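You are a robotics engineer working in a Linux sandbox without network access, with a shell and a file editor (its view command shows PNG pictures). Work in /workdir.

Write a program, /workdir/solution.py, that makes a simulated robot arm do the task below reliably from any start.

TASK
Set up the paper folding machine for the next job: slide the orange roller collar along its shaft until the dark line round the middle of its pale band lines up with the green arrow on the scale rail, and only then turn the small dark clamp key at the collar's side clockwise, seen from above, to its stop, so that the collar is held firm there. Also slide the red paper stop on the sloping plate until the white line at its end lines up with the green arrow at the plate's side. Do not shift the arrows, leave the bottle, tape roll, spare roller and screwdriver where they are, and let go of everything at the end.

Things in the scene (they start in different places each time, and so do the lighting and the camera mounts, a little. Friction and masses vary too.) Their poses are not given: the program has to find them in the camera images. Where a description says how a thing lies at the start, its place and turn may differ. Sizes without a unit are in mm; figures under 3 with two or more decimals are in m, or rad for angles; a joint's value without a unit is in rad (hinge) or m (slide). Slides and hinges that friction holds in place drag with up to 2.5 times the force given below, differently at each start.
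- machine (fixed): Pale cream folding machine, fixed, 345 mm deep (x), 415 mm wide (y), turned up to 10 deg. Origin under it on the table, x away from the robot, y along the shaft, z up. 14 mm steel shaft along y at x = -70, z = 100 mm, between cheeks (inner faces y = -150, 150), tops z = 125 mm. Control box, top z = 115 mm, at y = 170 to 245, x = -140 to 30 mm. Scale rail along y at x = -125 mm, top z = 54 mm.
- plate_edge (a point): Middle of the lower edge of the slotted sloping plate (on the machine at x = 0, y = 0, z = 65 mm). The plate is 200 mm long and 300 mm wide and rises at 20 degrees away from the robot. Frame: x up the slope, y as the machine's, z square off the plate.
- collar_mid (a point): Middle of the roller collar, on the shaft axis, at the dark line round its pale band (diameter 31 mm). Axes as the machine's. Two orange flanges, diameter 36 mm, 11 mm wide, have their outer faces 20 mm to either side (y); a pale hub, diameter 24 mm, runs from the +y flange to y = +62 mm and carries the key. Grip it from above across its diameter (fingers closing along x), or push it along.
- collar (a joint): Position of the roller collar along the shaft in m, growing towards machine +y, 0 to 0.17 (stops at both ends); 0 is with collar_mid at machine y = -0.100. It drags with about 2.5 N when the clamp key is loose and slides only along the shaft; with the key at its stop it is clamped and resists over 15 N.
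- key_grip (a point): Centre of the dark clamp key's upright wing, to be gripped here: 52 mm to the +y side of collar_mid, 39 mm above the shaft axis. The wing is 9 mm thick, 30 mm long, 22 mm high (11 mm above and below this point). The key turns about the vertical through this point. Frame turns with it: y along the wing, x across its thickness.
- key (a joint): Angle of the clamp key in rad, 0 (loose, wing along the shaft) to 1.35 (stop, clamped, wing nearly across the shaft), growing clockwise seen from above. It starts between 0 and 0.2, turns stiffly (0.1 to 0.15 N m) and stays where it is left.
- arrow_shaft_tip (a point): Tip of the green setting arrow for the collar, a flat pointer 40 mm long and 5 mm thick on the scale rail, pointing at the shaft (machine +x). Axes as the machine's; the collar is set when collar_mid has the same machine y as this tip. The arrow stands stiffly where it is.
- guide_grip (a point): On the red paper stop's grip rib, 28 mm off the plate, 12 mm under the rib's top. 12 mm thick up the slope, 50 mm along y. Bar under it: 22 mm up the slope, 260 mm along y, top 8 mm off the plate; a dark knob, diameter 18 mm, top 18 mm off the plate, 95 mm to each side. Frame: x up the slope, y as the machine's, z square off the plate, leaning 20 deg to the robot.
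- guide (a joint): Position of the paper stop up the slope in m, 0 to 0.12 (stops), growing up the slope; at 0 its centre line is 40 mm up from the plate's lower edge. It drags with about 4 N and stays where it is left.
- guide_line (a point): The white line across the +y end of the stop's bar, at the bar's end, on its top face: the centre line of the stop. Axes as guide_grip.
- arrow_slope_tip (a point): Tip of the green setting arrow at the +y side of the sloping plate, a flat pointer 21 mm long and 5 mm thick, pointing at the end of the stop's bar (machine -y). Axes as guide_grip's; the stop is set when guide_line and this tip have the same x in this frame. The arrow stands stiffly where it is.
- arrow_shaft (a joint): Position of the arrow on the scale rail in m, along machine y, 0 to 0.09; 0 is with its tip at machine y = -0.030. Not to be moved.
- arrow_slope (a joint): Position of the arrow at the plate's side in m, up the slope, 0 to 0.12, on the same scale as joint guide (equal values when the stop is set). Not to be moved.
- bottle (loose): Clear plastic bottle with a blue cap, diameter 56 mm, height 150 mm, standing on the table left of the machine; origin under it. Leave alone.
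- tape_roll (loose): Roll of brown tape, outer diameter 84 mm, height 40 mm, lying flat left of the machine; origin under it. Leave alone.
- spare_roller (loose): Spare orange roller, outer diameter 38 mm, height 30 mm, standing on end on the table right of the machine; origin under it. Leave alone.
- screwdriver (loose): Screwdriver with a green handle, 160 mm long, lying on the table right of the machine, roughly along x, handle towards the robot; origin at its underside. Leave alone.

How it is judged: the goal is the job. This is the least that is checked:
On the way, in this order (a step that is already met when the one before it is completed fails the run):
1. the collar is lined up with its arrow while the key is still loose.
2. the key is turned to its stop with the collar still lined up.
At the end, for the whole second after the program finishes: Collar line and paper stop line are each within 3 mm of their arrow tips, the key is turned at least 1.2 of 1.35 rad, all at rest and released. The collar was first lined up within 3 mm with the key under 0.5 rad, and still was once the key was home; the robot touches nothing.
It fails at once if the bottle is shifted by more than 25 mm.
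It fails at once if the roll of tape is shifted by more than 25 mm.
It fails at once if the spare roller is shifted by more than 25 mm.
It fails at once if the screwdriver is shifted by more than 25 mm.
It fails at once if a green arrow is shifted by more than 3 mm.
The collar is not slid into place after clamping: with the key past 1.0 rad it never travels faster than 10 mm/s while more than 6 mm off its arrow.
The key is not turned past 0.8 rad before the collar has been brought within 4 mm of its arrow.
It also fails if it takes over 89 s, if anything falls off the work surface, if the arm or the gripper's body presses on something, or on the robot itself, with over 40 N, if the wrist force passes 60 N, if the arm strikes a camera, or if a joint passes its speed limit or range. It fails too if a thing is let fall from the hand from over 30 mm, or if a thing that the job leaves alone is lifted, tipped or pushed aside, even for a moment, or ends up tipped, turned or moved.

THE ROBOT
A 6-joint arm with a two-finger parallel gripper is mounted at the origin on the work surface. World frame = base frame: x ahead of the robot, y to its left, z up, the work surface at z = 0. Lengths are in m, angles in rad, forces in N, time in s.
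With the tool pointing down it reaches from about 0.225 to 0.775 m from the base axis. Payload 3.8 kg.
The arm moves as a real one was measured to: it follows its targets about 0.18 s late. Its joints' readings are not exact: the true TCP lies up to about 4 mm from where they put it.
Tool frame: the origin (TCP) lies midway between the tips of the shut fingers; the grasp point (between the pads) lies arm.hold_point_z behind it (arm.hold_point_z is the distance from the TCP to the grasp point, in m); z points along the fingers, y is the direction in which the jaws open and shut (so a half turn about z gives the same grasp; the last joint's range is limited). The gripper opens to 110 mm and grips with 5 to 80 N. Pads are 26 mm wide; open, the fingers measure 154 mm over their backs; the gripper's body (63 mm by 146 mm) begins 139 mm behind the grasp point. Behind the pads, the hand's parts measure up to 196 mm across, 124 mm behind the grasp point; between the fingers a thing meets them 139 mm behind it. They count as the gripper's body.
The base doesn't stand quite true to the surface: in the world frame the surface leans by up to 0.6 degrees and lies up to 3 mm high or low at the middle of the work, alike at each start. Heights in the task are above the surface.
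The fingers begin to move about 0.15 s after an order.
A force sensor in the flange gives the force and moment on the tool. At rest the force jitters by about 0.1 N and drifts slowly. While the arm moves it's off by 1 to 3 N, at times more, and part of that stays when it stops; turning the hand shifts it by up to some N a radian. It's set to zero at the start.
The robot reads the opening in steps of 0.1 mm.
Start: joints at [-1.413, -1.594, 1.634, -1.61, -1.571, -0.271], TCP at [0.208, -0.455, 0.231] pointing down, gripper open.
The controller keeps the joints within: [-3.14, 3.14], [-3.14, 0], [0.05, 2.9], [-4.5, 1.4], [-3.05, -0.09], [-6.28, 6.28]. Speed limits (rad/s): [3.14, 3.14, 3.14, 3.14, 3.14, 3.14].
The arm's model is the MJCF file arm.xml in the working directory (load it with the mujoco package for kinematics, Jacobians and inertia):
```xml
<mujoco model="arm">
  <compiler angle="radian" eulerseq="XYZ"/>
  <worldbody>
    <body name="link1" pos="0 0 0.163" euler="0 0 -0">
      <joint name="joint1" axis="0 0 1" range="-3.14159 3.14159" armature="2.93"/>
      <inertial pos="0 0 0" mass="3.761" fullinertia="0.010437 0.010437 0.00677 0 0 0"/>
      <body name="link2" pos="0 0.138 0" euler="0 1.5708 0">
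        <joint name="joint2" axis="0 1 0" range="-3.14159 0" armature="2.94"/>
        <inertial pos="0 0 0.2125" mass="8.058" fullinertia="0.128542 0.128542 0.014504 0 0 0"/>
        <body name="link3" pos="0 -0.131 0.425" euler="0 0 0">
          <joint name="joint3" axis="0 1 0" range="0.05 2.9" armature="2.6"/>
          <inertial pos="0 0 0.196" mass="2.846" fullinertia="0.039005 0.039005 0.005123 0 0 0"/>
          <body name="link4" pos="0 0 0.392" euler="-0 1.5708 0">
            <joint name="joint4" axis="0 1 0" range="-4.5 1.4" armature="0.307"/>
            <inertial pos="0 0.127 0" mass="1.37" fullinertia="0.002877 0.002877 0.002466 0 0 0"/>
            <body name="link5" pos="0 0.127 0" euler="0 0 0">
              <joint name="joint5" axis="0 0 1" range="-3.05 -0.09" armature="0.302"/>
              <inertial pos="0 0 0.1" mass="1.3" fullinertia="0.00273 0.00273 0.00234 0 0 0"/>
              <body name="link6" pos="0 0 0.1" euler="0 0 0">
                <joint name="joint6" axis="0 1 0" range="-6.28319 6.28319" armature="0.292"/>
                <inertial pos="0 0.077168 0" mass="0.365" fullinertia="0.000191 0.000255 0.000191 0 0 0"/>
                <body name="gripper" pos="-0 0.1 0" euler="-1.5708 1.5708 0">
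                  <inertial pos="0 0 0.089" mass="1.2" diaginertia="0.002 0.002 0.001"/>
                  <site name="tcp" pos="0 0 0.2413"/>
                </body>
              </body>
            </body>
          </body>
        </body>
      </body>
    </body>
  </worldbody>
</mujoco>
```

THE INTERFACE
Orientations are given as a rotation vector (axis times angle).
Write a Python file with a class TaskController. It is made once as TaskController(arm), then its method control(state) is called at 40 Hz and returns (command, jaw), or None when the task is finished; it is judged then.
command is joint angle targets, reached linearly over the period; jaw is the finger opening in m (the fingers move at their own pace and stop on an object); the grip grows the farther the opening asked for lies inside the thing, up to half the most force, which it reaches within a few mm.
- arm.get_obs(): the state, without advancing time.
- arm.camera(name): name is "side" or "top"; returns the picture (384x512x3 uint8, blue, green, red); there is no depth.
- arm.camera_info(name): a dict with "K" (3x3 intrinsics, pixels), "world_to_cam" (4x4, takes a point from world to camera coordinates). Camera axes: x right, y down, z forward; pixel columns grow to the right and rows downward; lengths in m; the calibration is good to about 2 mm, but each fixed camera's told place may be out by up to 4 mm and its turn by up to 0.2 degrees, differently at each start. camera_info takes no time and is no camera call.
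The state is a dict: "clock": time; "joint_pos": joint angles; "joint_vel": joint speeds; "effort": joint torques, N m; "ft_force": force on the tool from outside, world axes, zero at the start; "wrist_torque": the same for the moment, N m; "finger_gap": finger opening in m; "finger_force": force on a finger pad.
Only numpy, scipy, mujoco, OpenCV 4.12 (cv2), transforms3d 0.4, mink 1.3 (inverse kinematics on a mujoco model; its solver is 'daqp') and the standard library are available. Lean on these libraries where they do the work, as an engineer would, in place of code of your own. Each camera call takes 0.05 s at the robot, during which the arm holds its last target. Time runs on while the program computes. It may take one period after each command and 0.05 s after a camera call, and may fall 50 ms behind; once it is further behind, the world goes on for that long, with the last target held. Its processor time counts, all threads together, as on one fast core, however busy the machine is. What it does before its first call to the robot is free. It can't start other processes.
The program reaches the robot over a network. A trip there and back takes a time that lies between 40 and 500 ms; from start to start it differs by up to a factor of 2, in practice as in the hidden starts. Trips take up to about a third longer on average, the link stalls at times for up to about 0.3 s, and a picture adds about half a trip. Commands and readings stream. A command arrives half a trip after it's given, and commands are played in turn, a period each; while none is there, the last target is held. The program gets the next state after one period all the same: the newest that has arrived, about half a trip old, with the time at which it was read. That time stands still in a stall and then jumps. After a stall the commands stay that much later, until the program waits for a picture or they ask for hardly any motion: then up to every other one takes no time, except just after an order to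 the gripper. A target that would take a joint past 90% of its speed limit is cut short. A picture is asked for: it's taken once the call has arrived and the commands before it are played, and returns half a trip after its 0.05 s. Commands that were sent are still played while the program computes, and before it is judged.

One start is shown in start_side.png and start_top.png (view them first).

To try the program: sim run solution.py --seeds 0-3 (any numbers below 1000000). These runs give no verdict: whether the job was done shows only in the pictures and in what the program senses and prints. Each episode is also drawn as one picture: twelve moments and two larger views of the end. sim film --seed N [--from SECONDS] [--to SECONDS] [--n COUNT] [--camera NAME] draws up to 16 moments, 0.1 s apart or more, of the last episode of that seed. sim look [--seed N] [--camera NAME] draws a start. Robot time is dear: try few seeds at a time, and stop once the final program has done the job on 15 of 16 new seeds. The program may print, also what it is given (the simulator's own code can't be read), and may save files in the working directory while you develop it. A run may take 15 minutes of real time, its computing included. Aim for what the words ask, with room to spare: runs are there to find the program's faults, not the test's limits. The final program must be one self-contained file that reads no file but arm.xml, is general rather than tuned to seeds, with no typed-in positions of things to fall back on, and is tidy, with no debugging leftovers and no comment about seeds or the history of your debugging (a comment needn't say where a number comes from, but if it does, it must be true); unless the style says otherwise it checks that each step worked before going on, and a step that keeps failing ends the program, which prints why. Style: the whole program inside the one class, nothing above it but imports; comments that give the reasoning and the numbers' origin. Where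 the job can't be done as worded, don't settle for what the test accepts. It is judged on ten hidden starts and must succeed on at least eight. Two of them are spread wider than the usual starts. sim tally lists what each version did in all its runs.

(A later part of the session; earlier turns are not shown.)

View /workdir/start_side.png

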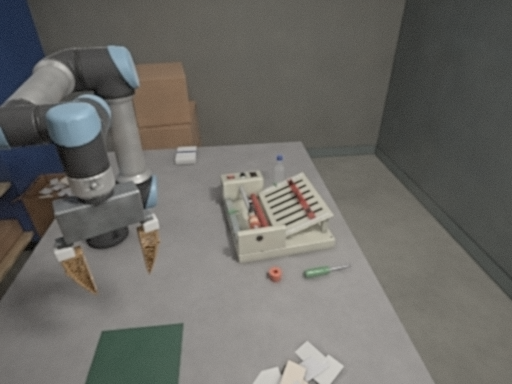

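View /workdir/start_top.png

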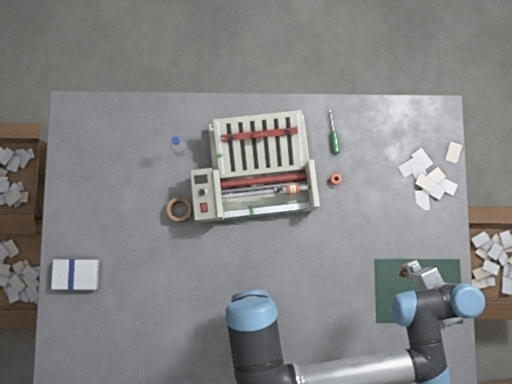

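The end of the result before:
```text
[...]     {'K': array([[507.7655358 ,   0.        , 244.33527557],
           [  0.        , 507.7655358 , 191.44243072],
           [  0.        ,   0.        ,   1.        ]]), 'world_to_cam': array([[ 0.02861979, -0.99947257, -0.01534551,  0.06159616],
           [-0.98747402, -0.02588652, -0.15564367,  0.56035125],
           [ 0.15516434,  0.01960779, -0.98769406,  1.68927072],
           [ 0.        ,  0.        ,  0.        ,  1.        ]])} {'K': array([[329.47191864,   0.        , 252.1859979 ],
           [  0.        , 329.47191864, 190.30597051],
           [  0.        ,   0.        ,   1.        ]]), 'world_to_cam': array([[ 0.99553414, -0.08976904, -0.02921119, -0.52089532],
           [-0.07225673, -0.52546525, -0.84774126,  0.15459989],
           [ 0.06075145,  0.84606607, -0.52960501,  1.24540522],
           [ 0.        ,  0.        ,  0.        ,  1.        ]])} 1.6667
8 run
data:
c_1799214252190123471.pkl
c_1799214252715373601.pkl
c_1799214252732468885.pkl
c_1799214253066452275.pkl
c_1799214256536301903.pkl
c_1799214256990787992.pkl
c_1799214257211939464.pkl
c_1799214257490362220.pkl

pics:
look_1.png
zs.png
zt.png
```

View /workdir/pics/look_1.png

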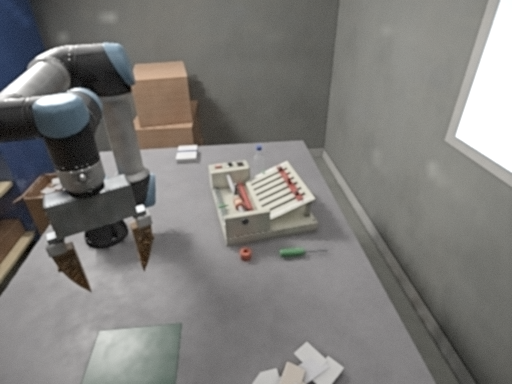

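```bash
cd /workdir; cat > v.py <<'E'
import pickle,glob,cv2,numpy as np
T=[]
for f in sorted(glob.glob('data/c_*.pkl')):
    d=pickle.load(open(f,'rb'))
    a=np.array(d['top'],float); print(a.std(0,ddof=1).mean(),a.mean((1,2,3)), np.linalg.inv(d['itop']['world_to_cam'])[:3,3])
    T.append(cv2.resize(a.mean(0)[85:250,165:355],None,fx=4,fy=4,interpolation=cv2.INTER_CUBIC))
cv2.imwrite('pics/a.png',np.vstack([np.hstack(T[:2]),np.hstack(T[2:4])]))
cv2.imwrite('pics/b.png',np.vstack([np.hstack(T[4:6]),np.hstack(T[6:8])]))
a=cv2.imread('pics/look_1.png');cv2.imwrite('pics/g.png',cv2.resize(a[160:310,30:180],None,fx=7,fy=7,interpolation=cv2.INTER_CUBIC))
E
python v.py
```

View /workdir/pics/a.png

View /workdir/pics/b.png

View /workdir/pics/g.png

```text
1.9679904114543936 [138.59901089 138.5926022  138.5952301  138.59409248 138.59051853
 138.59679498] [0.29221716 0.05117818 1.77320388]
2.129086384301256 [114.5318434  114.52661472 114.53530206 114.53411696 114.53259956
 114.52664015] [0.3019049  0.06906376 1.77639253]
1.9950581677317676 [137.89922926 137.90242852 137.90575155 137.90023465 137.90106201
 137.903361  ] [0.30716527 0.0415506  1.75041951]
2.0795008875368257 [126.33090549 126.33011203 126.3342726  126.33105808 126.33342489
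 126.33087497] [0.31517193 0.05213065 1.77753394]
2.0330092973474105 [130.04123264 130.04748027 130.04564921 130.0399136  130.04521179
 130.04870266] [0.29287871 0.03833045 1.77735713]
2.1138296877964255 [117.79364353 117.7949507  117.7925076  117.7952474  117.79770576
 117.79412672] [0.30109998 0.06374609 1.76462387]
2.144082566747471 [114.46250576 114.46630181 114.46566264 114.4643792  114.46103075
 114.46185133] [0.329154   0.03724221 1.76527631]
2.0372931244183974 [131.96293979 131.9605289  131.96295336 131.9626041  131.96233622
 131.95956082] [0.28945487 0.04294636 1.75664301]
[ WARN:0@0.533] global loadsave.cpp:1063 imwrite_ Unsupported depth image for selected encoder is fallbacked to CV_8U.
```

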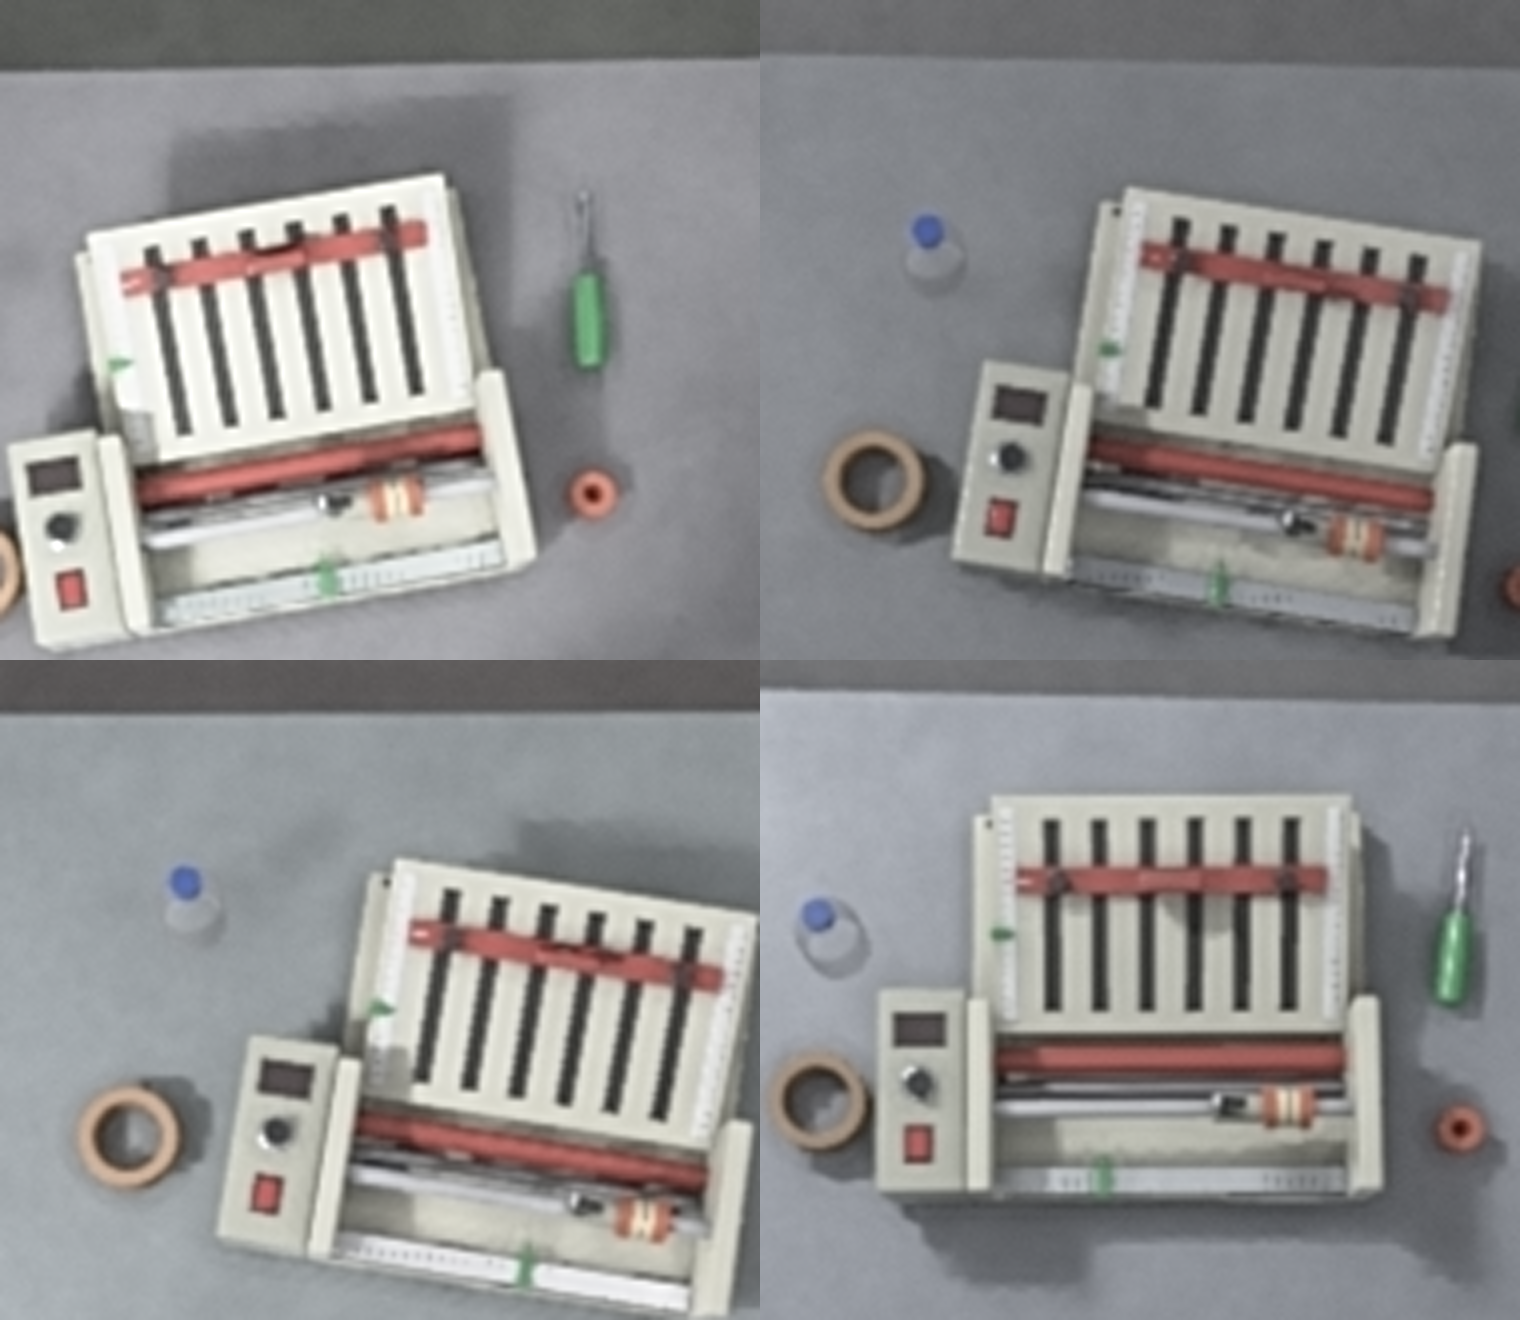

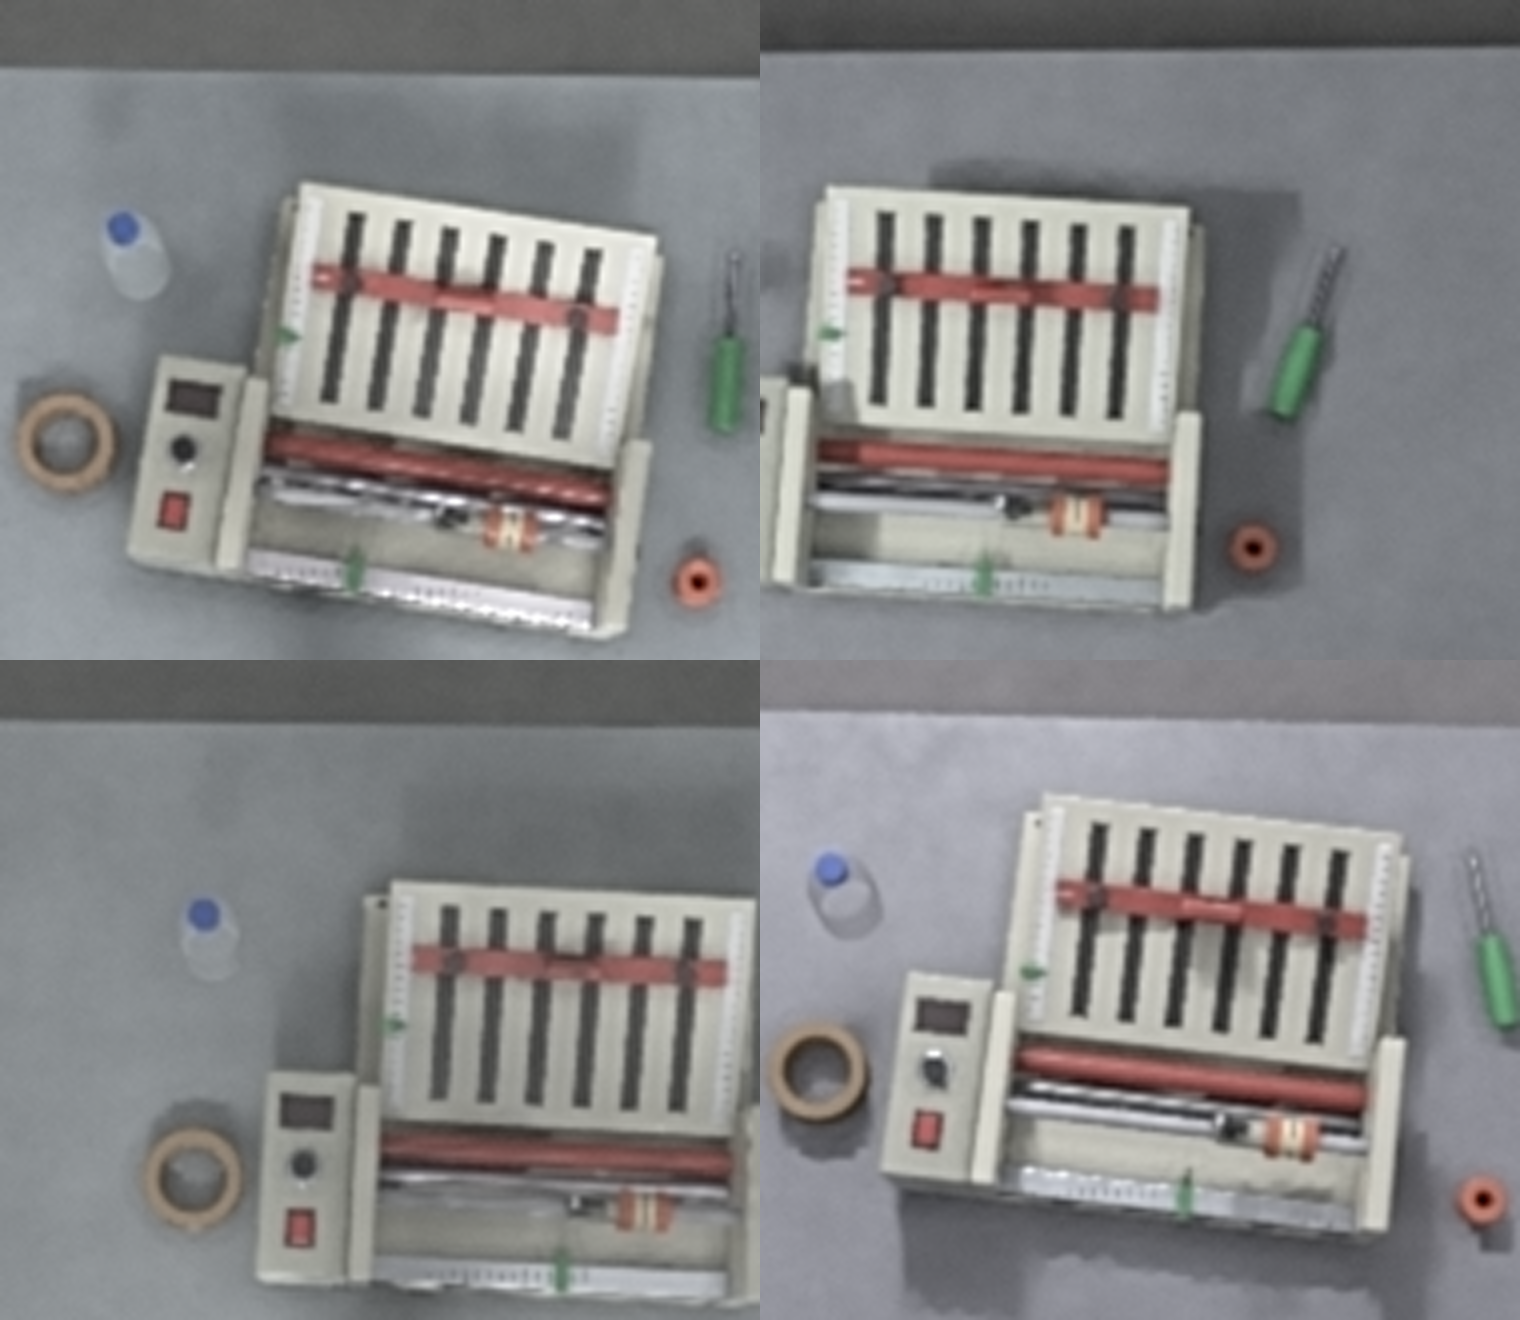

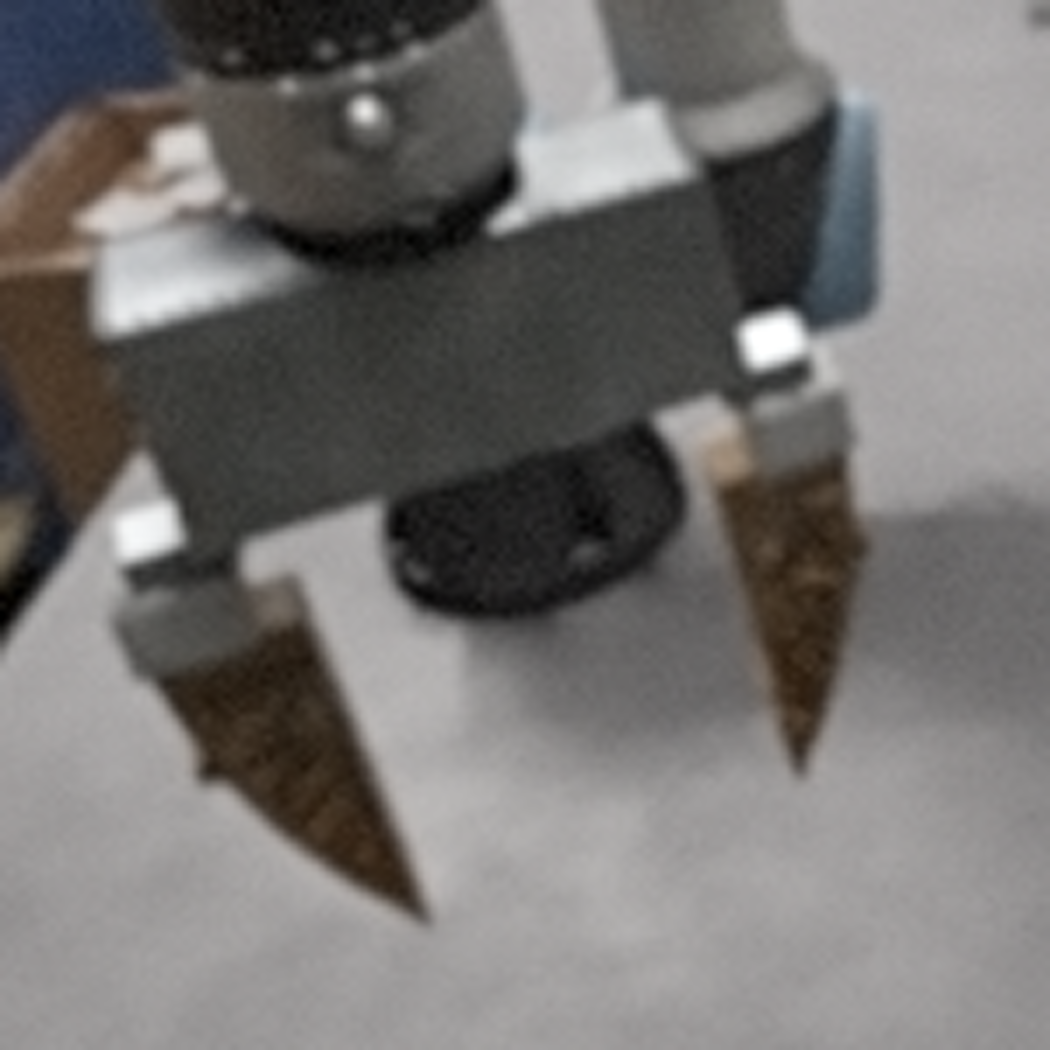

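```bash
cd /workdir; cat > geo.py <<'E'
import pickle,glob,cv2,numpy as np
from scipy.optimize import least_squares
from scipy.special import erf
from scipy.ndimage import map_coordinates as mc
c,s=np.cos(np.radians(20)),np.sin(np.radians(20))
def Rz(a): return np.array([[np.cos(a),-np.sin(a),0],[np.sin(a),np.cos(a),0],[0,0,1]])
def proj(info,P):
    q=(P@info['world_to_cam'][:3,:3].T+info['world_to_cam'][:3,3])@info['K'].T
    return q[...,:2]/q[...,2:]
def samp(im,uv): return cv2.remap(im.astype(np.float32),uv.astype(np.float32),None,cv2.INTER_CUBIC)
def plate(u,y,h): return np.stack([u*c-h*s,y+0*u,.065+u*s+h*c],-1)
def W(p,P): return P@Rz(p[2]).T+[p[0],p[1],0]
def box(t,w,sg): return .5*(erf((t+w/2)/sg)-erf((t-w/2)/sg))
def slots(u,y,g,sg):
    return box(u-.1,g[0],sg)*sum(box(y-k*g[1],g[2],sg) for k in np.arange(-2.5,3))
def fit(im,info):
    gr=im[...,1].astype(np.float32)
    dark=1-gr/cv2.morphologyEx(gr,cv2.MORPH_CLOSE,np.ones((9,9)))
    red=(im[...,2]-im[...,1])/im.sum(2)>.06
    red=cv2.dilate(red.astype(np.uint8),np.ones((5,5)))
    X,Y=np.meshgrid(np.arange(.3,1,.004),np.arange(-.45,.45,.004),indexing='ij')
    o=samp(dark,proj(info,np.stack([X,Y,0*X+.1],-1)))
    x,y=np.meshgrid(np.arange(-28,29)*.004,np.arange(-35,36)*.004,indexing='ij')
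    best=(-1,)
    for a in np.radians(np.arange(-20,21,2)):
        t=slots((x*np.cos(a)+y*np.sin(a))/c+.1,-x*np.sin(a)+y*np.cos(a),[.16,.04,.012],.004).astype(np.float32)
        r=cv2.matchTemplate(o,t,cv2.TM_CCOEFF_NORMED);i,j=np.unravel_index(r.argmax(),r.shape)
        if r.max()>best[0]: best=(r.max(),X[i+28,0]-.1*c*np.cos(a),Y[0,j+35]-.1*c*np.sin(a),a)
    p=np.array(best[1:])
    v,u=np.mgrid[:384,:512];T=np.linalg.inv(info['world_to_cam']);rays=np.stack([u,v,0*u+1],-1)@np.linalg.inv(info['K']).T@T[:3,:3].T
    def onplate(p,r):
        B=Rz(p[2])@np.array([[c,0,-s],[0,1,0],[s,0,c]]);o=(T[:3,3]-[p[0],p[1],.065])@B;r=r@B
        q=o-r*(o[2]/r[...,2:]);return q[...,0],q[...,1]
    a,b=onplate(p,rays);m=(a>.008)&(a<.192)&(abs(b)<.12)&(red==0)
    r=least_squares(lambda z:z[7]*slots(*onplate(z,rays[m]),z[3:6],z[6])+z[8]-dark[m],[*p,.16,.04,.012,.003,.7,0],x_scale=[.001]*2+[.01]+[.001]*4+[.1,.1],loss='soft_l1',f_scale=.05)
    return best[0],r.x,r.fun.std()
if __name__=='__main__':
  A=[];B=[];S=[]
  for f in sorted(glob.glob('data/c_*.pkl')):
    d=pickle.load(open(f,'rb'));im=np.mean(d['top'],0);sc,p,e=fit(im,d['itop']);print(round(sc,2),p.round(4),e.round(3))
    u,y=np.meshgrid(np.arange(.22,-.02,-.0005),np.arange(.18,-.18,-.0005),indexing='ij')
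    A.append(samp(im,proj(d['itop'],W(p,plate(u,y,0*u)))))
    u,y=np.meshgrid(np.arange(.02,-.16,-.0005),np.arange(.18,-.18,-.0005),indexing='ij')
    B.append(samp(im,proj(d['itop'],W(p,np.stack([u,y,0*u+.059],-1)))))
    u,z=np.meshgrid(np.arange(-.16,.22,.0005),np.arange(.2,-.02,-.0005))
    S.append(samp(np.mean(d['side'],0),proj(d['iside'],W(p,np.stack([u,0*u+.15,z],-1)))))
  cv2.imwrite('pics/a.png',np.vstack([np.hstack([np.mean(A,0),A[0]]),np.hstack([np.mean(B,0),B[0]])]).clip(0,255).astype(np.uint8))
  cv2.imwrite('pics/b.png',np.vstack([np.hstack(S[:2]),np.hstack(S[2:4])]).clip(0,255).astype(np.uint8))
E
python geo.py
```

View /workdir/pics/a.png

View /workdir/pics/b.png

```text
0.83 [0.549  0.0793 0.1498 0.1626 0.04   0.0125 0.0027 0.6453 0.0139] 0.025
0.84 [ 0.5477 -0.1044 -0.1422  0.164   0.04    0.0137  0.0031  0.7008  0.0149] 0.024
0.82 [ 0.5271 -0.1279 -0.1678  0.164   0.0399  0.0132  0.0031  0.7112  0.0159] 0.026
0.8 [0.5875 0.0019 0.0263 0.1642 0.04   0.0134 0.0032 0.7088 0.0124] 0.029
0.81 [ 0.549  -0.0328 -0.149   0.1638  0.0399  0.0143  0.0027  0.5996  0.0154] 0.031
0.81 [ 0.5444  0.1268 -0.0792  0.1639  0.04    0.0135  0.0031  0.7008  0.0148] 0.026
0.83 [ 0.531  -0.1504 -0.0415  0.1645  0.0399  0.0145  0.0028  0.5537  0.0131] 0.027
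0.81 [ 0.5887 -0.0191 -0.0942  0.1638  0.0399  0.0135  0.0031  0.7125  0.0174] 0.032
```

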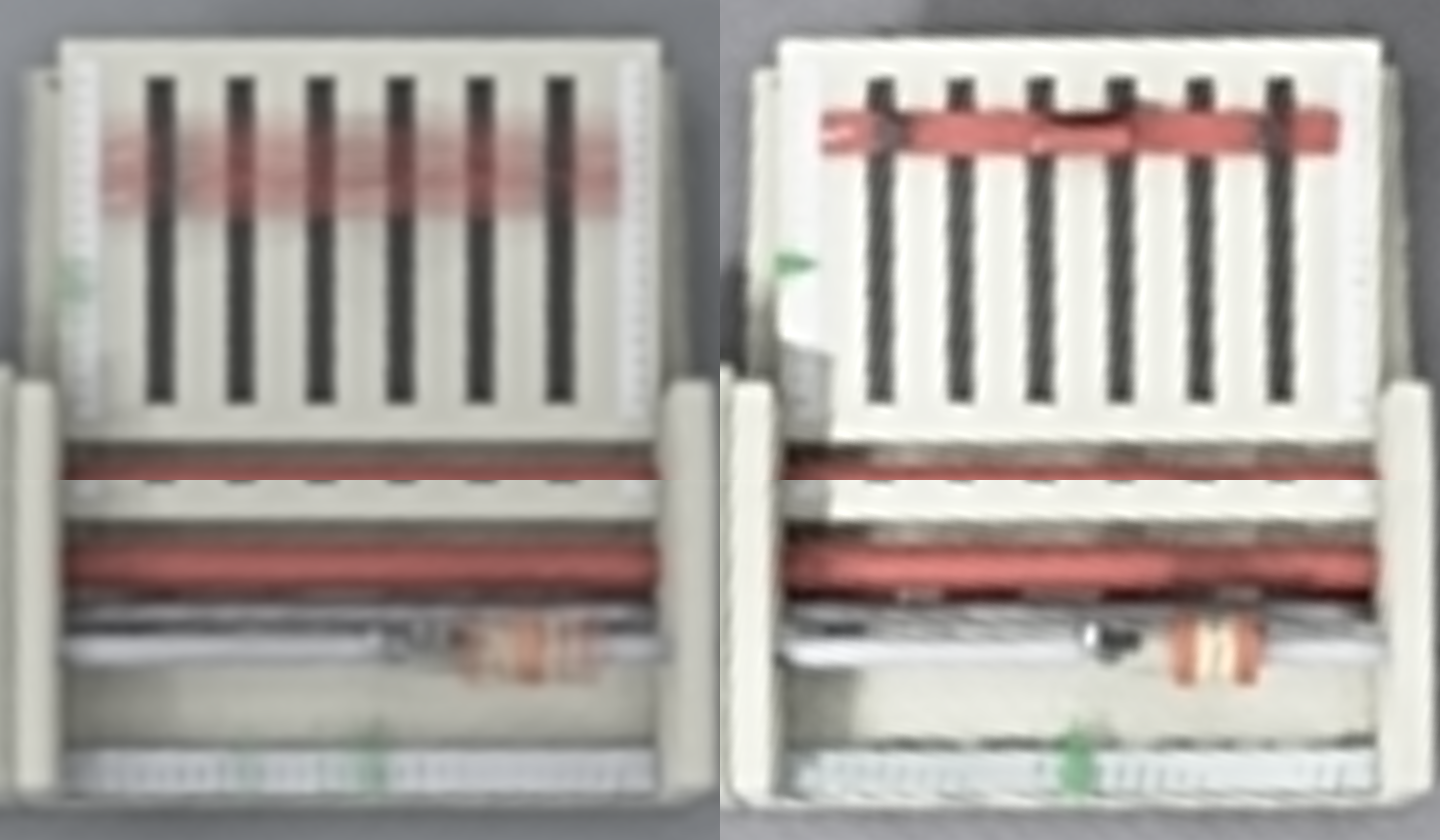

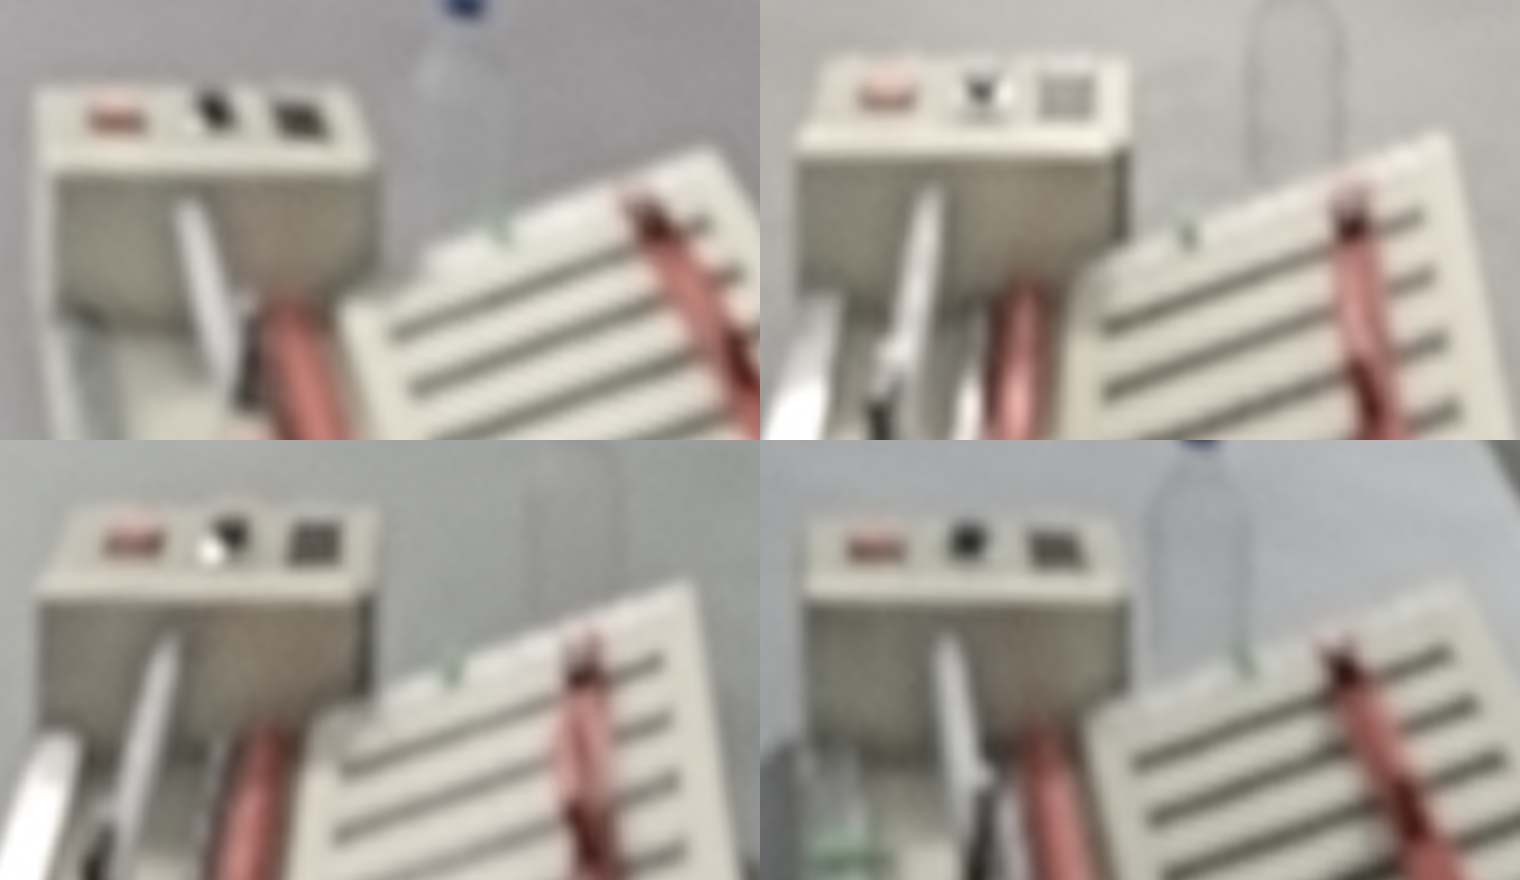

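```bash
cd /workdir; cat > solution.py <<'E'
import cv2
import mink
import mujoco
import numpy as np
from scipy.optimize import least_squares
from scipy.spatial.transform import Rotation
from scipy.special import erf


class TaskController:
    """Sets the collar and paper stop of the folding machine and clamps the collar."""

    DT = 0.025

    SLOPE = Rotation.from_euler("y", -20, degrees=True).as_matrix()
    PLATE_EDGE = np.array([0.0, 0.0, 0.065])
    SHAFT_X, SHAFT_Z = -0.070, 0.100
    COLLAR_WIDTH = 0.036
    KEY_Y = 0.052
    KEY_LENGTH, KEY_THICKNESS = 0.030, 0.009
    KEY_START, KEY_STOP = 0.1, 1.35
    RIB_THICKNESS = 0.012
    SLOT_PITCH, SLOT_LENGTH, SLOT_WIDTH, SLOT_MIDDLE = 0.040, 0.164, 0.0135, 0.100

    COLLAR_TIP_Z, KEY_TIP_Z, RIB_TIP_HEIGHT, TRAVEL_Z = 0.088, 0.135, 0.018, 0.215

    def __init__(self, arm):
        self.arm = arm
        model = mujoco.MjModel.from_xml_path("arm.xml")
        self.config = mink.Configuration(model)
        self.tcp_task = mink.FrameTask("tcp", "site", position_cost=1.0, orientation_cost=0.3)
        self.limits = [mink.ConfigurationLimit(model)]
        self.state = None
        self.steps = self.job()

    def control(self, state):
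        self.state = state
        try:
            next(self.steps)
        except StopIteration:
            return None
        return self.config.q, self.jaw

    # ---------------------------------------------------------------- the job

    def job(self):
        self.config.update(np.array(self.state["joint_pos"]))
        self.jaw = 0.110
        tcp = self.config.get_transform_frame_to_world("tcp", "site").as_matrix()
        self.pos, self.rot = tcp[:3, 3], tcp[:3, :3]
        self.home = self.pos, self.rot
        picture = self.picture()
        self.find_machine(picture)
        seen = self.measure(picture)
        self.shaft_offset = np.zeros(3)
        yield from self.slide_collar(seen["collar"], seen["collar_arrow"], 0.014)
        key_y = yield from self.locate_key(seen["collar_arrow"])
        self.plate_offset = self.shaft_offset.copy()
        yield from self.slide_stop(seen["stop"], seen["stop_arrow"], 0.010)
        seen = yield from self.look()
        self.shaft_offset += self.axes[:, 1] * (key_y - seen["collar"])
        yield from self.turn_key(seen["collar_arrow"])
        seen = yield from self.look()

    def on_shaft(self, y, z):
        return self.origin + self.axes @ [self.SHAFT_X, y, z] + self.shaft_offset

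    def on_rib(self, up):
        return self.plate_point(up, 0.0, self.RIB_TIP_HEIGHT) + self.plate_offset

    def tool(self, axes, clockwise=0.0):
        """Tool pointing down the z of the axes, jaws along their x, then turned."""
        turned = axes @ Rotation.from_euler("z", -clockwise).as_matrix()
        sign = np.sign(self.home[1][:, 1] @ self.axes[:, 0])
        return turned @ np.array([[0, sign, 0], [sign, 0, 0], [0, 0, -1]])

    def slide_collar(self, start, goal, margin):
        yield from self.approach(self.on_shaft(start, self.COLLAR_TIP_Z), self.tool(self.axes),
                                 self.COLLAR_WIDTH + 2 * margin)
        self.shaft_offset += yield from self.centre(self.COLLAR_WIDTH)
        yield from self.grip(self.COLLAR_WIDTH, 0.002)
        yield from self.move(self.on_shaft(goal, self.COLLAR_TIP_Z), speed=0.06, limit=35)
        yield from self.release(self.COLLAR_WIDTH)

    def locate_key(self, collar):
        yield from self.approach(self.on_shaft(collar + self.KEY_Y, self.KEY_TIP_Z),
                                 self.tool(self.axes, np.pi / 2), self.KEY_LENGTH + 0.028)
        self.shaft_offset += yield from self.centre(self.KEY_LENGTH)
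        yield from self.grip(self.KEY_LENGTH, 0.002)
        yield from self.release(self.KEY_LENGTH)
        return collar

    def slide_stop(self, start, goal, margin):
        yield from self.approach(self.on_rib(start), self.tool(self.axes @ self.SLOPE),
                                 self.RIB_THICKNESS + 2 * margin)
        self.plate_offset += yield from self.centre(self.RIB_THICKNESS)
        yield from self.grip(self.RIB_THICKNESS, 0.002)
        yield from self.move(self.on_rib(goal), speed=0.06, limit=35)
        yield from self.release(self.RIB_THICKNESS)

    def turn_key(self, collar):
        yield from self.approach(self.on_shaft(collar + self.KEY_Y, self.KEY_TIP_Z),
                                 self.tool(self.axes, self.KEY_START), self.KEY_THICKNESS + 0.016)
        self.shaft_offset += yield from self.centre(self.KEY_THICKNESS)
        yield from self.grip(self.KEY_THICKNESS, 0.004)
        yield from self.move(self.pos, self.tool(self.axes, self.KEY_STOP - 0.1), spin=0.8, limit=35)
        yield from self.move(self.pos, self.tool(self.axes, self.KEY_STOP + 0.05), spin=0.15, limit=35)
        yield from self.release(self.KEY_THICKNESS)

    def look(self):
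        yield from self.rise()
        yield from self.move(*self.home)
        yield from self.settle()
        return self.measure(self.picture())

    # ---------------------------------------------------------------- motion

    def aim(self, pos, rot):
        self.tcp_task.set_target(mink.SE3.from_rotation_and_translation(mink.SO3.from_matrix(rot), pos))
        for _ in range(2):
            velocity = mink.solve_ik(self.config, [self.tcp_task], self.DT, "daqp",
                                     damping=1e-8, limits=self.limits)
            self.config.integrate_inplace(velocity, self.DT)
        self.pos, self.rot = pos, rot

    def move(self, pos, rot=None, speed=0.5, spin=1.8, limit=25.0):
        start, start_rot = self.pos, self.rot
        turn = Rotation.from_matrix((start_rot if rot is None else rot) @ start_rot.T).as_rotvec()
        distance = np.linalg.norm(pos - start)
        duration = max(np.pi / 2 * max(distance / speed, np.linalg.norm(turn) / spin),
                       np.pi * np.sqrt(distance / 2 / 1.5), 0.25)
        rest = self.state["ft_force"]
        count = int(np.ceil(duration / self.DT))
        for share in (1 - np.cos(np.pi * np.arange(1, count + 1) / count)) / 2:
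            if np.linalg.norm(self.state["ft_force"] - rest) > limit:
                raise RuntimeError("the hand met an unexpected force")
            self.aim(start + share * (pos - start), Rotation.from_rotvec(share * turn).as_matrix() @ start_rot)
            yield

    def wait(self, seconds):
        for _ in range(round(seconds / self.DT)):
            yield

    def settle(self):
        for _ in range(80):
            yield
            if (np.abs(self.state["joint_pos"] - self.config.q).max() < 0.002
                    and np.abs(self.state["joint_vel"]).max() < 0.008):
                return

    def rise(self):
        height = self.TRAVEL_Z - self.pos[2]
        if height > 0.001:
            yield from self.move(self.pos + self.rot[:, 2] * height / self.rot[2, 2], speed=0.25)

    def approach(self, pos, rot, opening):
        yield from self.rise()
        self.jaw = opening
        back = rot[:, 2] / rot[2, 2]
        yield from self.move(pos + back * (self.TRAVEL_Z - pos[2]), rot)
        yield from self.move(pos + back * 0.035, speed=0.2)
        yield from self.settle()
        yield from self.move(pos, speed=0.04, limit=10)
        yield from self.settle()

    def centre(self, width):
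        across = self.rot[:, 1]
        rest = []
        for _ in range(6):
            yield
            rest.append(self.state["ft_force"])
        rest = np.mean(rest, axis=0)
        while True:
            push = (self.state["ft_force"] - rest) @ across
            gap = self.state["finger_gap"]
            if abs(push) > 1.0 or self.state["finger_force"] > 2.0:
                break
            if gap < width - 0.003:
                raise RuntimeError("nothing between the fingers")
            self.jaw -= 0.008 * self.DT
            yield
        shift = across * np.sign(push) * max(gap - width, 0.0) / 2
        self.jaw = gap + 0.001
        yield from self.move(self.pos + shift, speed=0.03)
        yield from self.settle()
        return shift

    def grip(self, width, squeeze):
        while self.jaw > width - squeeze:
            self.jaw = max(width - squeeze, self.jaw - (0.05 if self.jaw > width + 0.003 else 0.01) * self.DT)
            yield
        yield from self.wait(0.6)

    def release(self, width):
        yield from self.settle()
        yield from self.wait(0.3)
        self.jaw = width + 0.016
        for _ in range(80):
            yield
            if self.state["finger_gap"] > width + 0.010:
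                return
        raise RuntimeError("the fingers did not open")

    # ---------------------------------------------------------------- vision

    def picture(self):
        info = self.arm.camera_info("top")
        self.lens, self.view = np.array(info["K"]), np.array(info["world_to_cam"])
        return np.mean([self.arm.camera("top") for _ in range(4)], axis=0).astype(np.float32)

    def sample(self, image, points):
        pixel = (points @ self.view[:3, :3].T + self.view[:3, 3]) @ self.lens.T
        return cv2.remap(image, (pixel[..., :2] / pixel[..., 2:]).astype(np.float32), None, cv2.INTER_CUBIC)

    def machine_point(self, x, y, z):
        return np.stack(np.broadcast_arrays(x, y, z), axis=-1) @ self.axes.T + self.origin

    def plate_point(self, up, y, height):
        local = np.stack(np.broadcast_arrays(up, y, height), axis=-1) @ self.SLOPE.T + self.PLATE_EDGE
        return local @ self.axes.T + self.origin

    def place_machine(self, x, y, yaw):
        self.origin = np.array([x, y, 0.0])
        self.axes = Rotation.from_euler("z", yaw).as_matrix()

    @staticmethod
    def stripe(t, width, blur):
        return (erf((t + width / 2) / blur) - erf((t - width / 2) / blur)) / 2

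    def slots(self, up, y, blur):
        across = sum(self.stripe(y - k * self.SLOT_PITCH, self.SLOT_WIDTH, blur) for k in np.arange(-2.5, 3))
        return across * self.stripe(up - self.SLOT_MIDDLE, self.SLOT_LENGTH, blur)

    def find_machine(self, picture):
        green = picture[..., 1]
        dark = 1 - green / np.maximum(cv2.morphologyEx(green, cv2.MORPH_CLOSE, np.ones((9, 9))), 1)

        step, cos = 0.004, self.SLOPE[0, 0]
        middle = self.PLATE_EDGE + self.SLOPE[:, 0] * self.SLOT_MIDDLE
        xs, ys = np.meshgrid(np.arange(0.3, 1.0, step), np.arange(-0.5, 0.5, step), indexing="ij")
        plan = self.sample(dark, np.stack([xs, ys, np.full_like(xs, middle[2])], axis=-1))
        dx, dy = np.mgrid[-28:29, -35:36] * step
        matches = []
        for yaw in np.radians(np.arange(-20, 21, 2)):
            c, s = np.cos(yaw), np.sin(yaw)
            pattern = self.slots((c * dx + s * dy) / cos + self.SLOT_MIDDLE, c * dy - s * dx, step)
            _, score, _, (col, row) = cv2.minMaxLoc(
                cv2.matchTemplate(plan, pattern.astype(np.float32), cv2.TM_CCOEFF_NORMED))
            matches.append((score, xs[row, col] - dx.min() - c * middle[0],
                            ys[row, col] - dy.min() - s * middle[0], yaw))
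        score, *pose = max(matches)
        if score < 0.6:
            raise RuntimeError("the slotted plate is not in the top picture")

        camera = np.linalg.inv(self.view)
        rows, cols = np.indices(green.shape)
        rays = np.stack([cols, rows, np.ones_like(cols)], axis=-1) @ (camera[:3, :3] @ np.linalg.inv(self.lens)).T

        def on_plate(pose, rays):
            self.place_machine(*pose)
            plate = self.axes @ self.SLOPE
            eye, rays = (camera[:3, 3] - self.plate_point(0, 0, 0)) @ plate, rays @ plate
            hit = eye - rays * eye[2] / rays[..., 2:]
            return hit[..., 0], hit[..., 1]

        red = picture[..., 2] - green > 0.06 * picture.sum(axis=2)
        up, y = on_plate(pose, rays)
        use = (np.abs(up - self.SLOT_MIDDLE) < 0.092) & (np.abs(y) < 0.12)
        use &= cv2.dilate(red.astype(np.uint8), np.ones((5, 5))) == 0
        rays, dark = rays[use], dark[use]
        fit = least_squares(lambda p: p[4] * self.slots(*on_plate(p[:3], rays), p[3]) + p[5] - dark,
                            [*pose, 0.003, 0.7, 0.0], x_scale="jac", loss="soft_l1", f_scale=0.05)
        self.place_machine(*fit.x[:3])

    def find_stripes(self, name, t, profile, width, offsets=(0.0,)):
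        def shape(centre, blur):
            return sum(self.stripe(t - centre - offset, width, blur) for offset in offsets)

        guess = t[np.argmax(shape(t[:, None], 0.004) @ (profile - np.median(profile)))]
        near = np.abs(t - guess) < max(offsets) + width / 2 + 0.012
        fit = least_squares(lambda p: (p[2] * shape(p[0], p[1]) + p[3] - profile)[near],
                            [guess, 0.004, np.ptp(profile), 0.0], x_scale="jac")
        self.fits.append((name, fit.x[1:].round(4), fit.fun.std().round(2)))
        return fit.x[0]

    def measure(self, picture):
        self.fits = []
        red = picture[..., 2] - picture[..., 1]
        y = np.arange(-0.140, 0.110, 0.0005)
        up = np.arange(0.015, 0.185, 0.0005)

        def band(low, high):
            return np.arange(low, high, 0.001)[:, None]

        def profile(points):
            return self.sample(red, points).mean(axis=0)

        seen = {}
        seen["collar"] = self.find_stripes(
            "collar", y, profile(self.machine_point(self.SHAFT_X + band(-0.012, 0.012), y, 0.113)),
            0.011, (-0.0145, 0.0145))
        seen["collar_arrow"] = self.find_stripes(
            "collar's arrow", y, -profile(self.machine_point(band(-0.138, -0.104), y, 0.058)), 0.008)
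        seen["stop_arrow"] = self.find_stripes(
            "stop's arrow", up, -profile(self.plate_point(up, band(0.135, 0.153), 0.005)), 0.008)
        ends = [self.find_stripes("paper stop", up, profile(self.plate_point(up, side * band(0.035, 0.085), 0.007)), 0.022)
                for side in (1, -1)]
        seen["stop"] = np.mean(ends)
        self.fits.append(ends)
        return seen
E
cat > devtail.py <<'E'


import pickle, time, sys
_Base = TaskController
class TaskController(_Base):
    def __init__(s, arm):
        super().__init__(arm); s.log=[]; s.pics=[]
    def picture(s):
        p=super().picture(); s.pics.append((p,s.lens,s.view)); return p
    def measure(s,p):
        r=super().measure(p); print('%.1f'%s.state['clock'],{k:round(float(v)*1e3,2) for k,v in r.items()}); return r
    def centre(s,*a,**k):
        r=yield from super().centre(*a,**k); print('%.1f centre'%s.state['clock'],a,(r*1e3).round(2)); return r
    def control(s,st):
        try: r=super().control(st)
        except Exception as e:
            import traceback; print(traceback.format_exc()); r=None
        g=s.steps; n=[]
        while g is not None and hasattr(g,'gi_code'): n.append(g.gi_code.co_name); g=g.gi_yieldfrom
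        s.log.append(dict(st,q=s.config.q,jaw=s.jaw,pos=s.pos,rot=s.rot,ph='/'.join(n)))
        if r is None:
            f='/workdir/data/r_%d.pkl'%time.time_ns(); print(f)
            pickle.dump(dict(log=s.log,pics=s.pics,axes=s.axes,origin=s.origin),open(f,'wb'))
        return r
E
cat > tv.py <<'E'
import pickle,glob,numpy as np,time
from solution import TaskController as T
from geo import *
for f in sorted(glob.glob('data/c_*.pkl')):
    d=pickle.load(open(f,'rb'));t=T(None);t.lens=d['itop']['K'];t.view=d['itop']['world_to_cam']
    for sl in (slice(0,3),slice(3,6)):
        p=np.mean(d['top'][sl],0).astype(np.float32);t0=time.process_time();t.find_machine(p);r=t.measure(p)
        y=np.arange(-.005,.005,.0001);g=t.sample(p[...,1].copy(),t.machine_point(-.07+np.arange(-.008,.008,.001)[:,None],r['collar']+y,.1145)).mean(0)
        print({k:round(float(v)*1e3,2) for k,v in r.items()},'line %.1f'%(y[25+g[25:75].argmin()]*1e3),'%.2f'%(time.process_time()-t0))
    print(t.fits)
E
python tv.py
```

```text
{'collar': -65.09, 'collar_arrow': 2.49, 'stop_arrow': 88.54, 'stop': 154.44} line -0.6 0.34
{'collar': -65.07, 'collar_arrow': 2.46, 'stop_arrow': 88.54, 'stop': 154.45} line -0.7 0.32
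[('collar', array([8.50000e-03, 7.54231e+01, 1.97650e+00]), np.float64(1.47)), ("collar's arrow", array([9.60000e-03, 6.13988e+01, 5.78990e+00]), np.float64(0.11)), ("stop's arrow", array([9.30000e-03, 5.29467e+01, 5.80100e-01]), np.float64(0.07)), ('paper stop', array([8.80000e-03, 8.47139e+01, 1.36000e-02]), np.float64(0.14)), ('paper stop', array([ 8.90000e-03,  8.86493e+01, -2.64800e-01]), np.float64(0.24)), [np.float64(0.15444445422292294), np.float64(0.15445384574748544)]]
{'collar': -81.65, 'collar_arrow': 20.59, 'stop_arrow': 63.08, 'stop': 147.77} line -0.7 0.28
{'collar': -81.65, 'collar_arrow': 20.6, 'stop_arrow': 63.02, 'stop': 147.78} line -0.8 0.35
[('collar', array([9.30000e-03, 6.59082e+01, 1.79300e-01]), np.float64(1.8)), ("collar's arrow", array([9.60000e-03, 4.14977e+01, 2.47540e+00]), np.float64(0.09)), ("stop's arrow", array([9.60000e-03, 3.92463e+01, 1.16270e+00]), np.float64(0.09)), ('paper stop', array([9.10000e-03, 6.32645e+01, 3.11400e-01]), np.float64(0.1)), ('paper stop', array([8.80000e-03, 5.42458e+01, 1.95900e-01]), np.float64(0.31)), [np.float64(0.14749706476140692), np.float64(0.14805323078106553)]]
{'collar': -93.82, 'collar_arrow': -9.64, 'stop_arrow': 74.87, 'stop': 142.66} line -0.9 0.26
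{'collar': -93.82, 'collar_arrow': -9.61, 'stop_arrow': 74.76, 'stop': 142.65} line -0.8 0.26
[('collar', array([ 9.90000e-03,  9.23369e+01, -3.16600e+00]), np.float64(1.77)), ("collar's arrow", array([9.40000e-03, 5.13961e+01, 1.28500e-01]), np.float64(0.14)), ("stop's arrow", array([9.30000e-03, 4.97401e+01, 2.37700e-01]), np.float64(0.05)), ('paper stop', array([8.80000e-03, 8.03989e+01, 3.83700e-01]), np.float64(0.21)), ('paper stop', array([8.70000e-03, 7.26172e+01, 7.55900e-01]), np.float64(0.36)), [np.float64(0.14279865363232677), np.float64(0.14251043058937815)]]
{'collar': -95.19, 'collar_arrow': 58.05, 'stop_arrow': 86.43, 'stop': 131.28} line -0.8 0.30
{'collar': -95.18, 'collar_arrow': 58.01, 'stop_arrow': 86.43, 'stop': 131.26} line -0.8 0.28
[('collar', array([ 9.40000e-03,  7.42675e+01, -1.21070e+00]), np.float64(0.56)), ("collar's arrow", array([9.70000e-03, 4.67068e+01, 3.45740e+00]), np.float64(0.25)), ("stop's arrow", array([9.70000e-03, 3.82317e+01, 2.12670e+00]), np.float64(0.13)), ('paper stop', array([ 9.30000e-03,  6.99987e+01, -4.70900e-01]), np.float64(0.35)), ('paper stop', array([ 9.30000e-03,  6.79194e+01, -3.49500e-01]), np.float64(0.34)), [np.float64(0.1313071964582821), np.float64(0.13122165423532267)]]
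{'collar': -67.29, 'collar_arrow': 55.1, 'stop_arrow': 69.89, 'stop': 124.78} line -0.1 0.27
{'collar': -67.32, 'collar_arrow': 55.09, 'stop_arrow': 69.94, 'stop': 124.79} line -0.1 0.27
[('collar', array([ 9.60000e-03,  7.08782e+01, -1.15560e+00]), np.float64(0.26)), ("collar's arrow", array([ 9.60000e-03,  4.47681e+01, -1.22830e+00]), np.float64(0.07)), ("stop's arrow", array([9.90000e-03, 3.94125e+01, 1.97300e-01]), np.float64(0.06)), ('paper stop', array([9.00000e-03, 7.05667e+01, 8.62800e-01]), np.float64(0.24)), ('paper stop', array([9.10000e-03, 7.03915e+01, 1.56500e-01]), np.float64(0.23)), [np.float64(0.12465279567495074), np.float64(0.12493467894669234)]]
{'collar': -73.02, 'collar_arrow': 2.17, 'stop_arrow': 77.13, 'stop': 122.48} line -1.1 0.26
{'collar': -73.03, 'collar_arrow': 2.2, 'stop_arrow': 77.14, 'stop': 122.49} line -1.1 0.26
[('collar', array([ 9.20000e-03,  7.59557e+01, -1.20410e+00]), np.float64(1.83)), ("collar's arrow", array([9.50000e-03, 4.44261e+01, 4.93420e+00]), np.float64(0.25)), ("stop's arrow", array([9.60000e-03, 4.22403e+01, 2.23480e+00]), np.float64(0.13)), ('paper stop', array([ 8.80000e-03,  7.28965e+01, -1.22780e+00]), np.float64(0.26)), ('paper stop', array([ 8.80000e-03,  6.78778e+01, -1.11420e+00]), np.float64(0.24)), [np.float64(0.12246391022356615), np.float64(0.1225134356122729)]]
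{'collar': -70.31, 'collar_arrow': -10.03, 'stop_arrow': 80.42, 'stop': 137.61} line 0.2 0.28
{'collar': -70.34, 'collar_arrow': -10.09, 'stop_arrow': 80.39, 'stop': 137.59} line 0.2 0.28
[('collar', array([ 9.50000e-03,  5.53161e+01, -3.70300e-01]), np.float64(0.33)), ("collar's arrow", array([9.40000e-03, 3.44284e+01, 2.72000e+00]), np.float64(0.15)), ("stop's arrow", array([9.40000e-03, 3.02069e+01, 1.40300e+00]), np.float64(0.1)), ('paper stop', array([ 9.10000e-03,  4.98506e+01, -2.97700e-01]), np.float64(0.1)), ('paper stop', array([ 9.20000e-03,  5.64615e+01, -4.36000e-02]), np.float64(0.16)), [np.float64(0.1375546635558031), np.float64(0.13763076504413024)]]
{'collar': -86.76, 'collar_arrow': -7.09, 'stop_arrow': 52.07, 'stop': 121.97} line -0.9 0.37
{'collar': -86.76, 'collar_arrow': -7.09, 'stop_arrow': 51.98, 'stop': 121.99} line -0.9 0.36
[('collar', array([ 9.50000e-03,  8.01745e+01, -1.28140e+00]), np.float64(0.53)), ("collar's arrow", array([9.60000e-03, 4.43088e+01, 1.59050e+00]), np.float64(0.22)), ("stop's arrow", array([ 9.60000e-03,  3.80947e+01, -1.39000e-02]), np.float64(0.1)), ('paper stop', array([9.40000e-03, 7.19205e+01, 7.76100e-01]), np.float64(0.3)), ('paper stop', array([9.30000e-03, 7.30565e+01, 1.27820e+00]), np.float64(0.24)), [np.float64(0.12188614594991551), np.float64(0.12209684293428492)]]
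```

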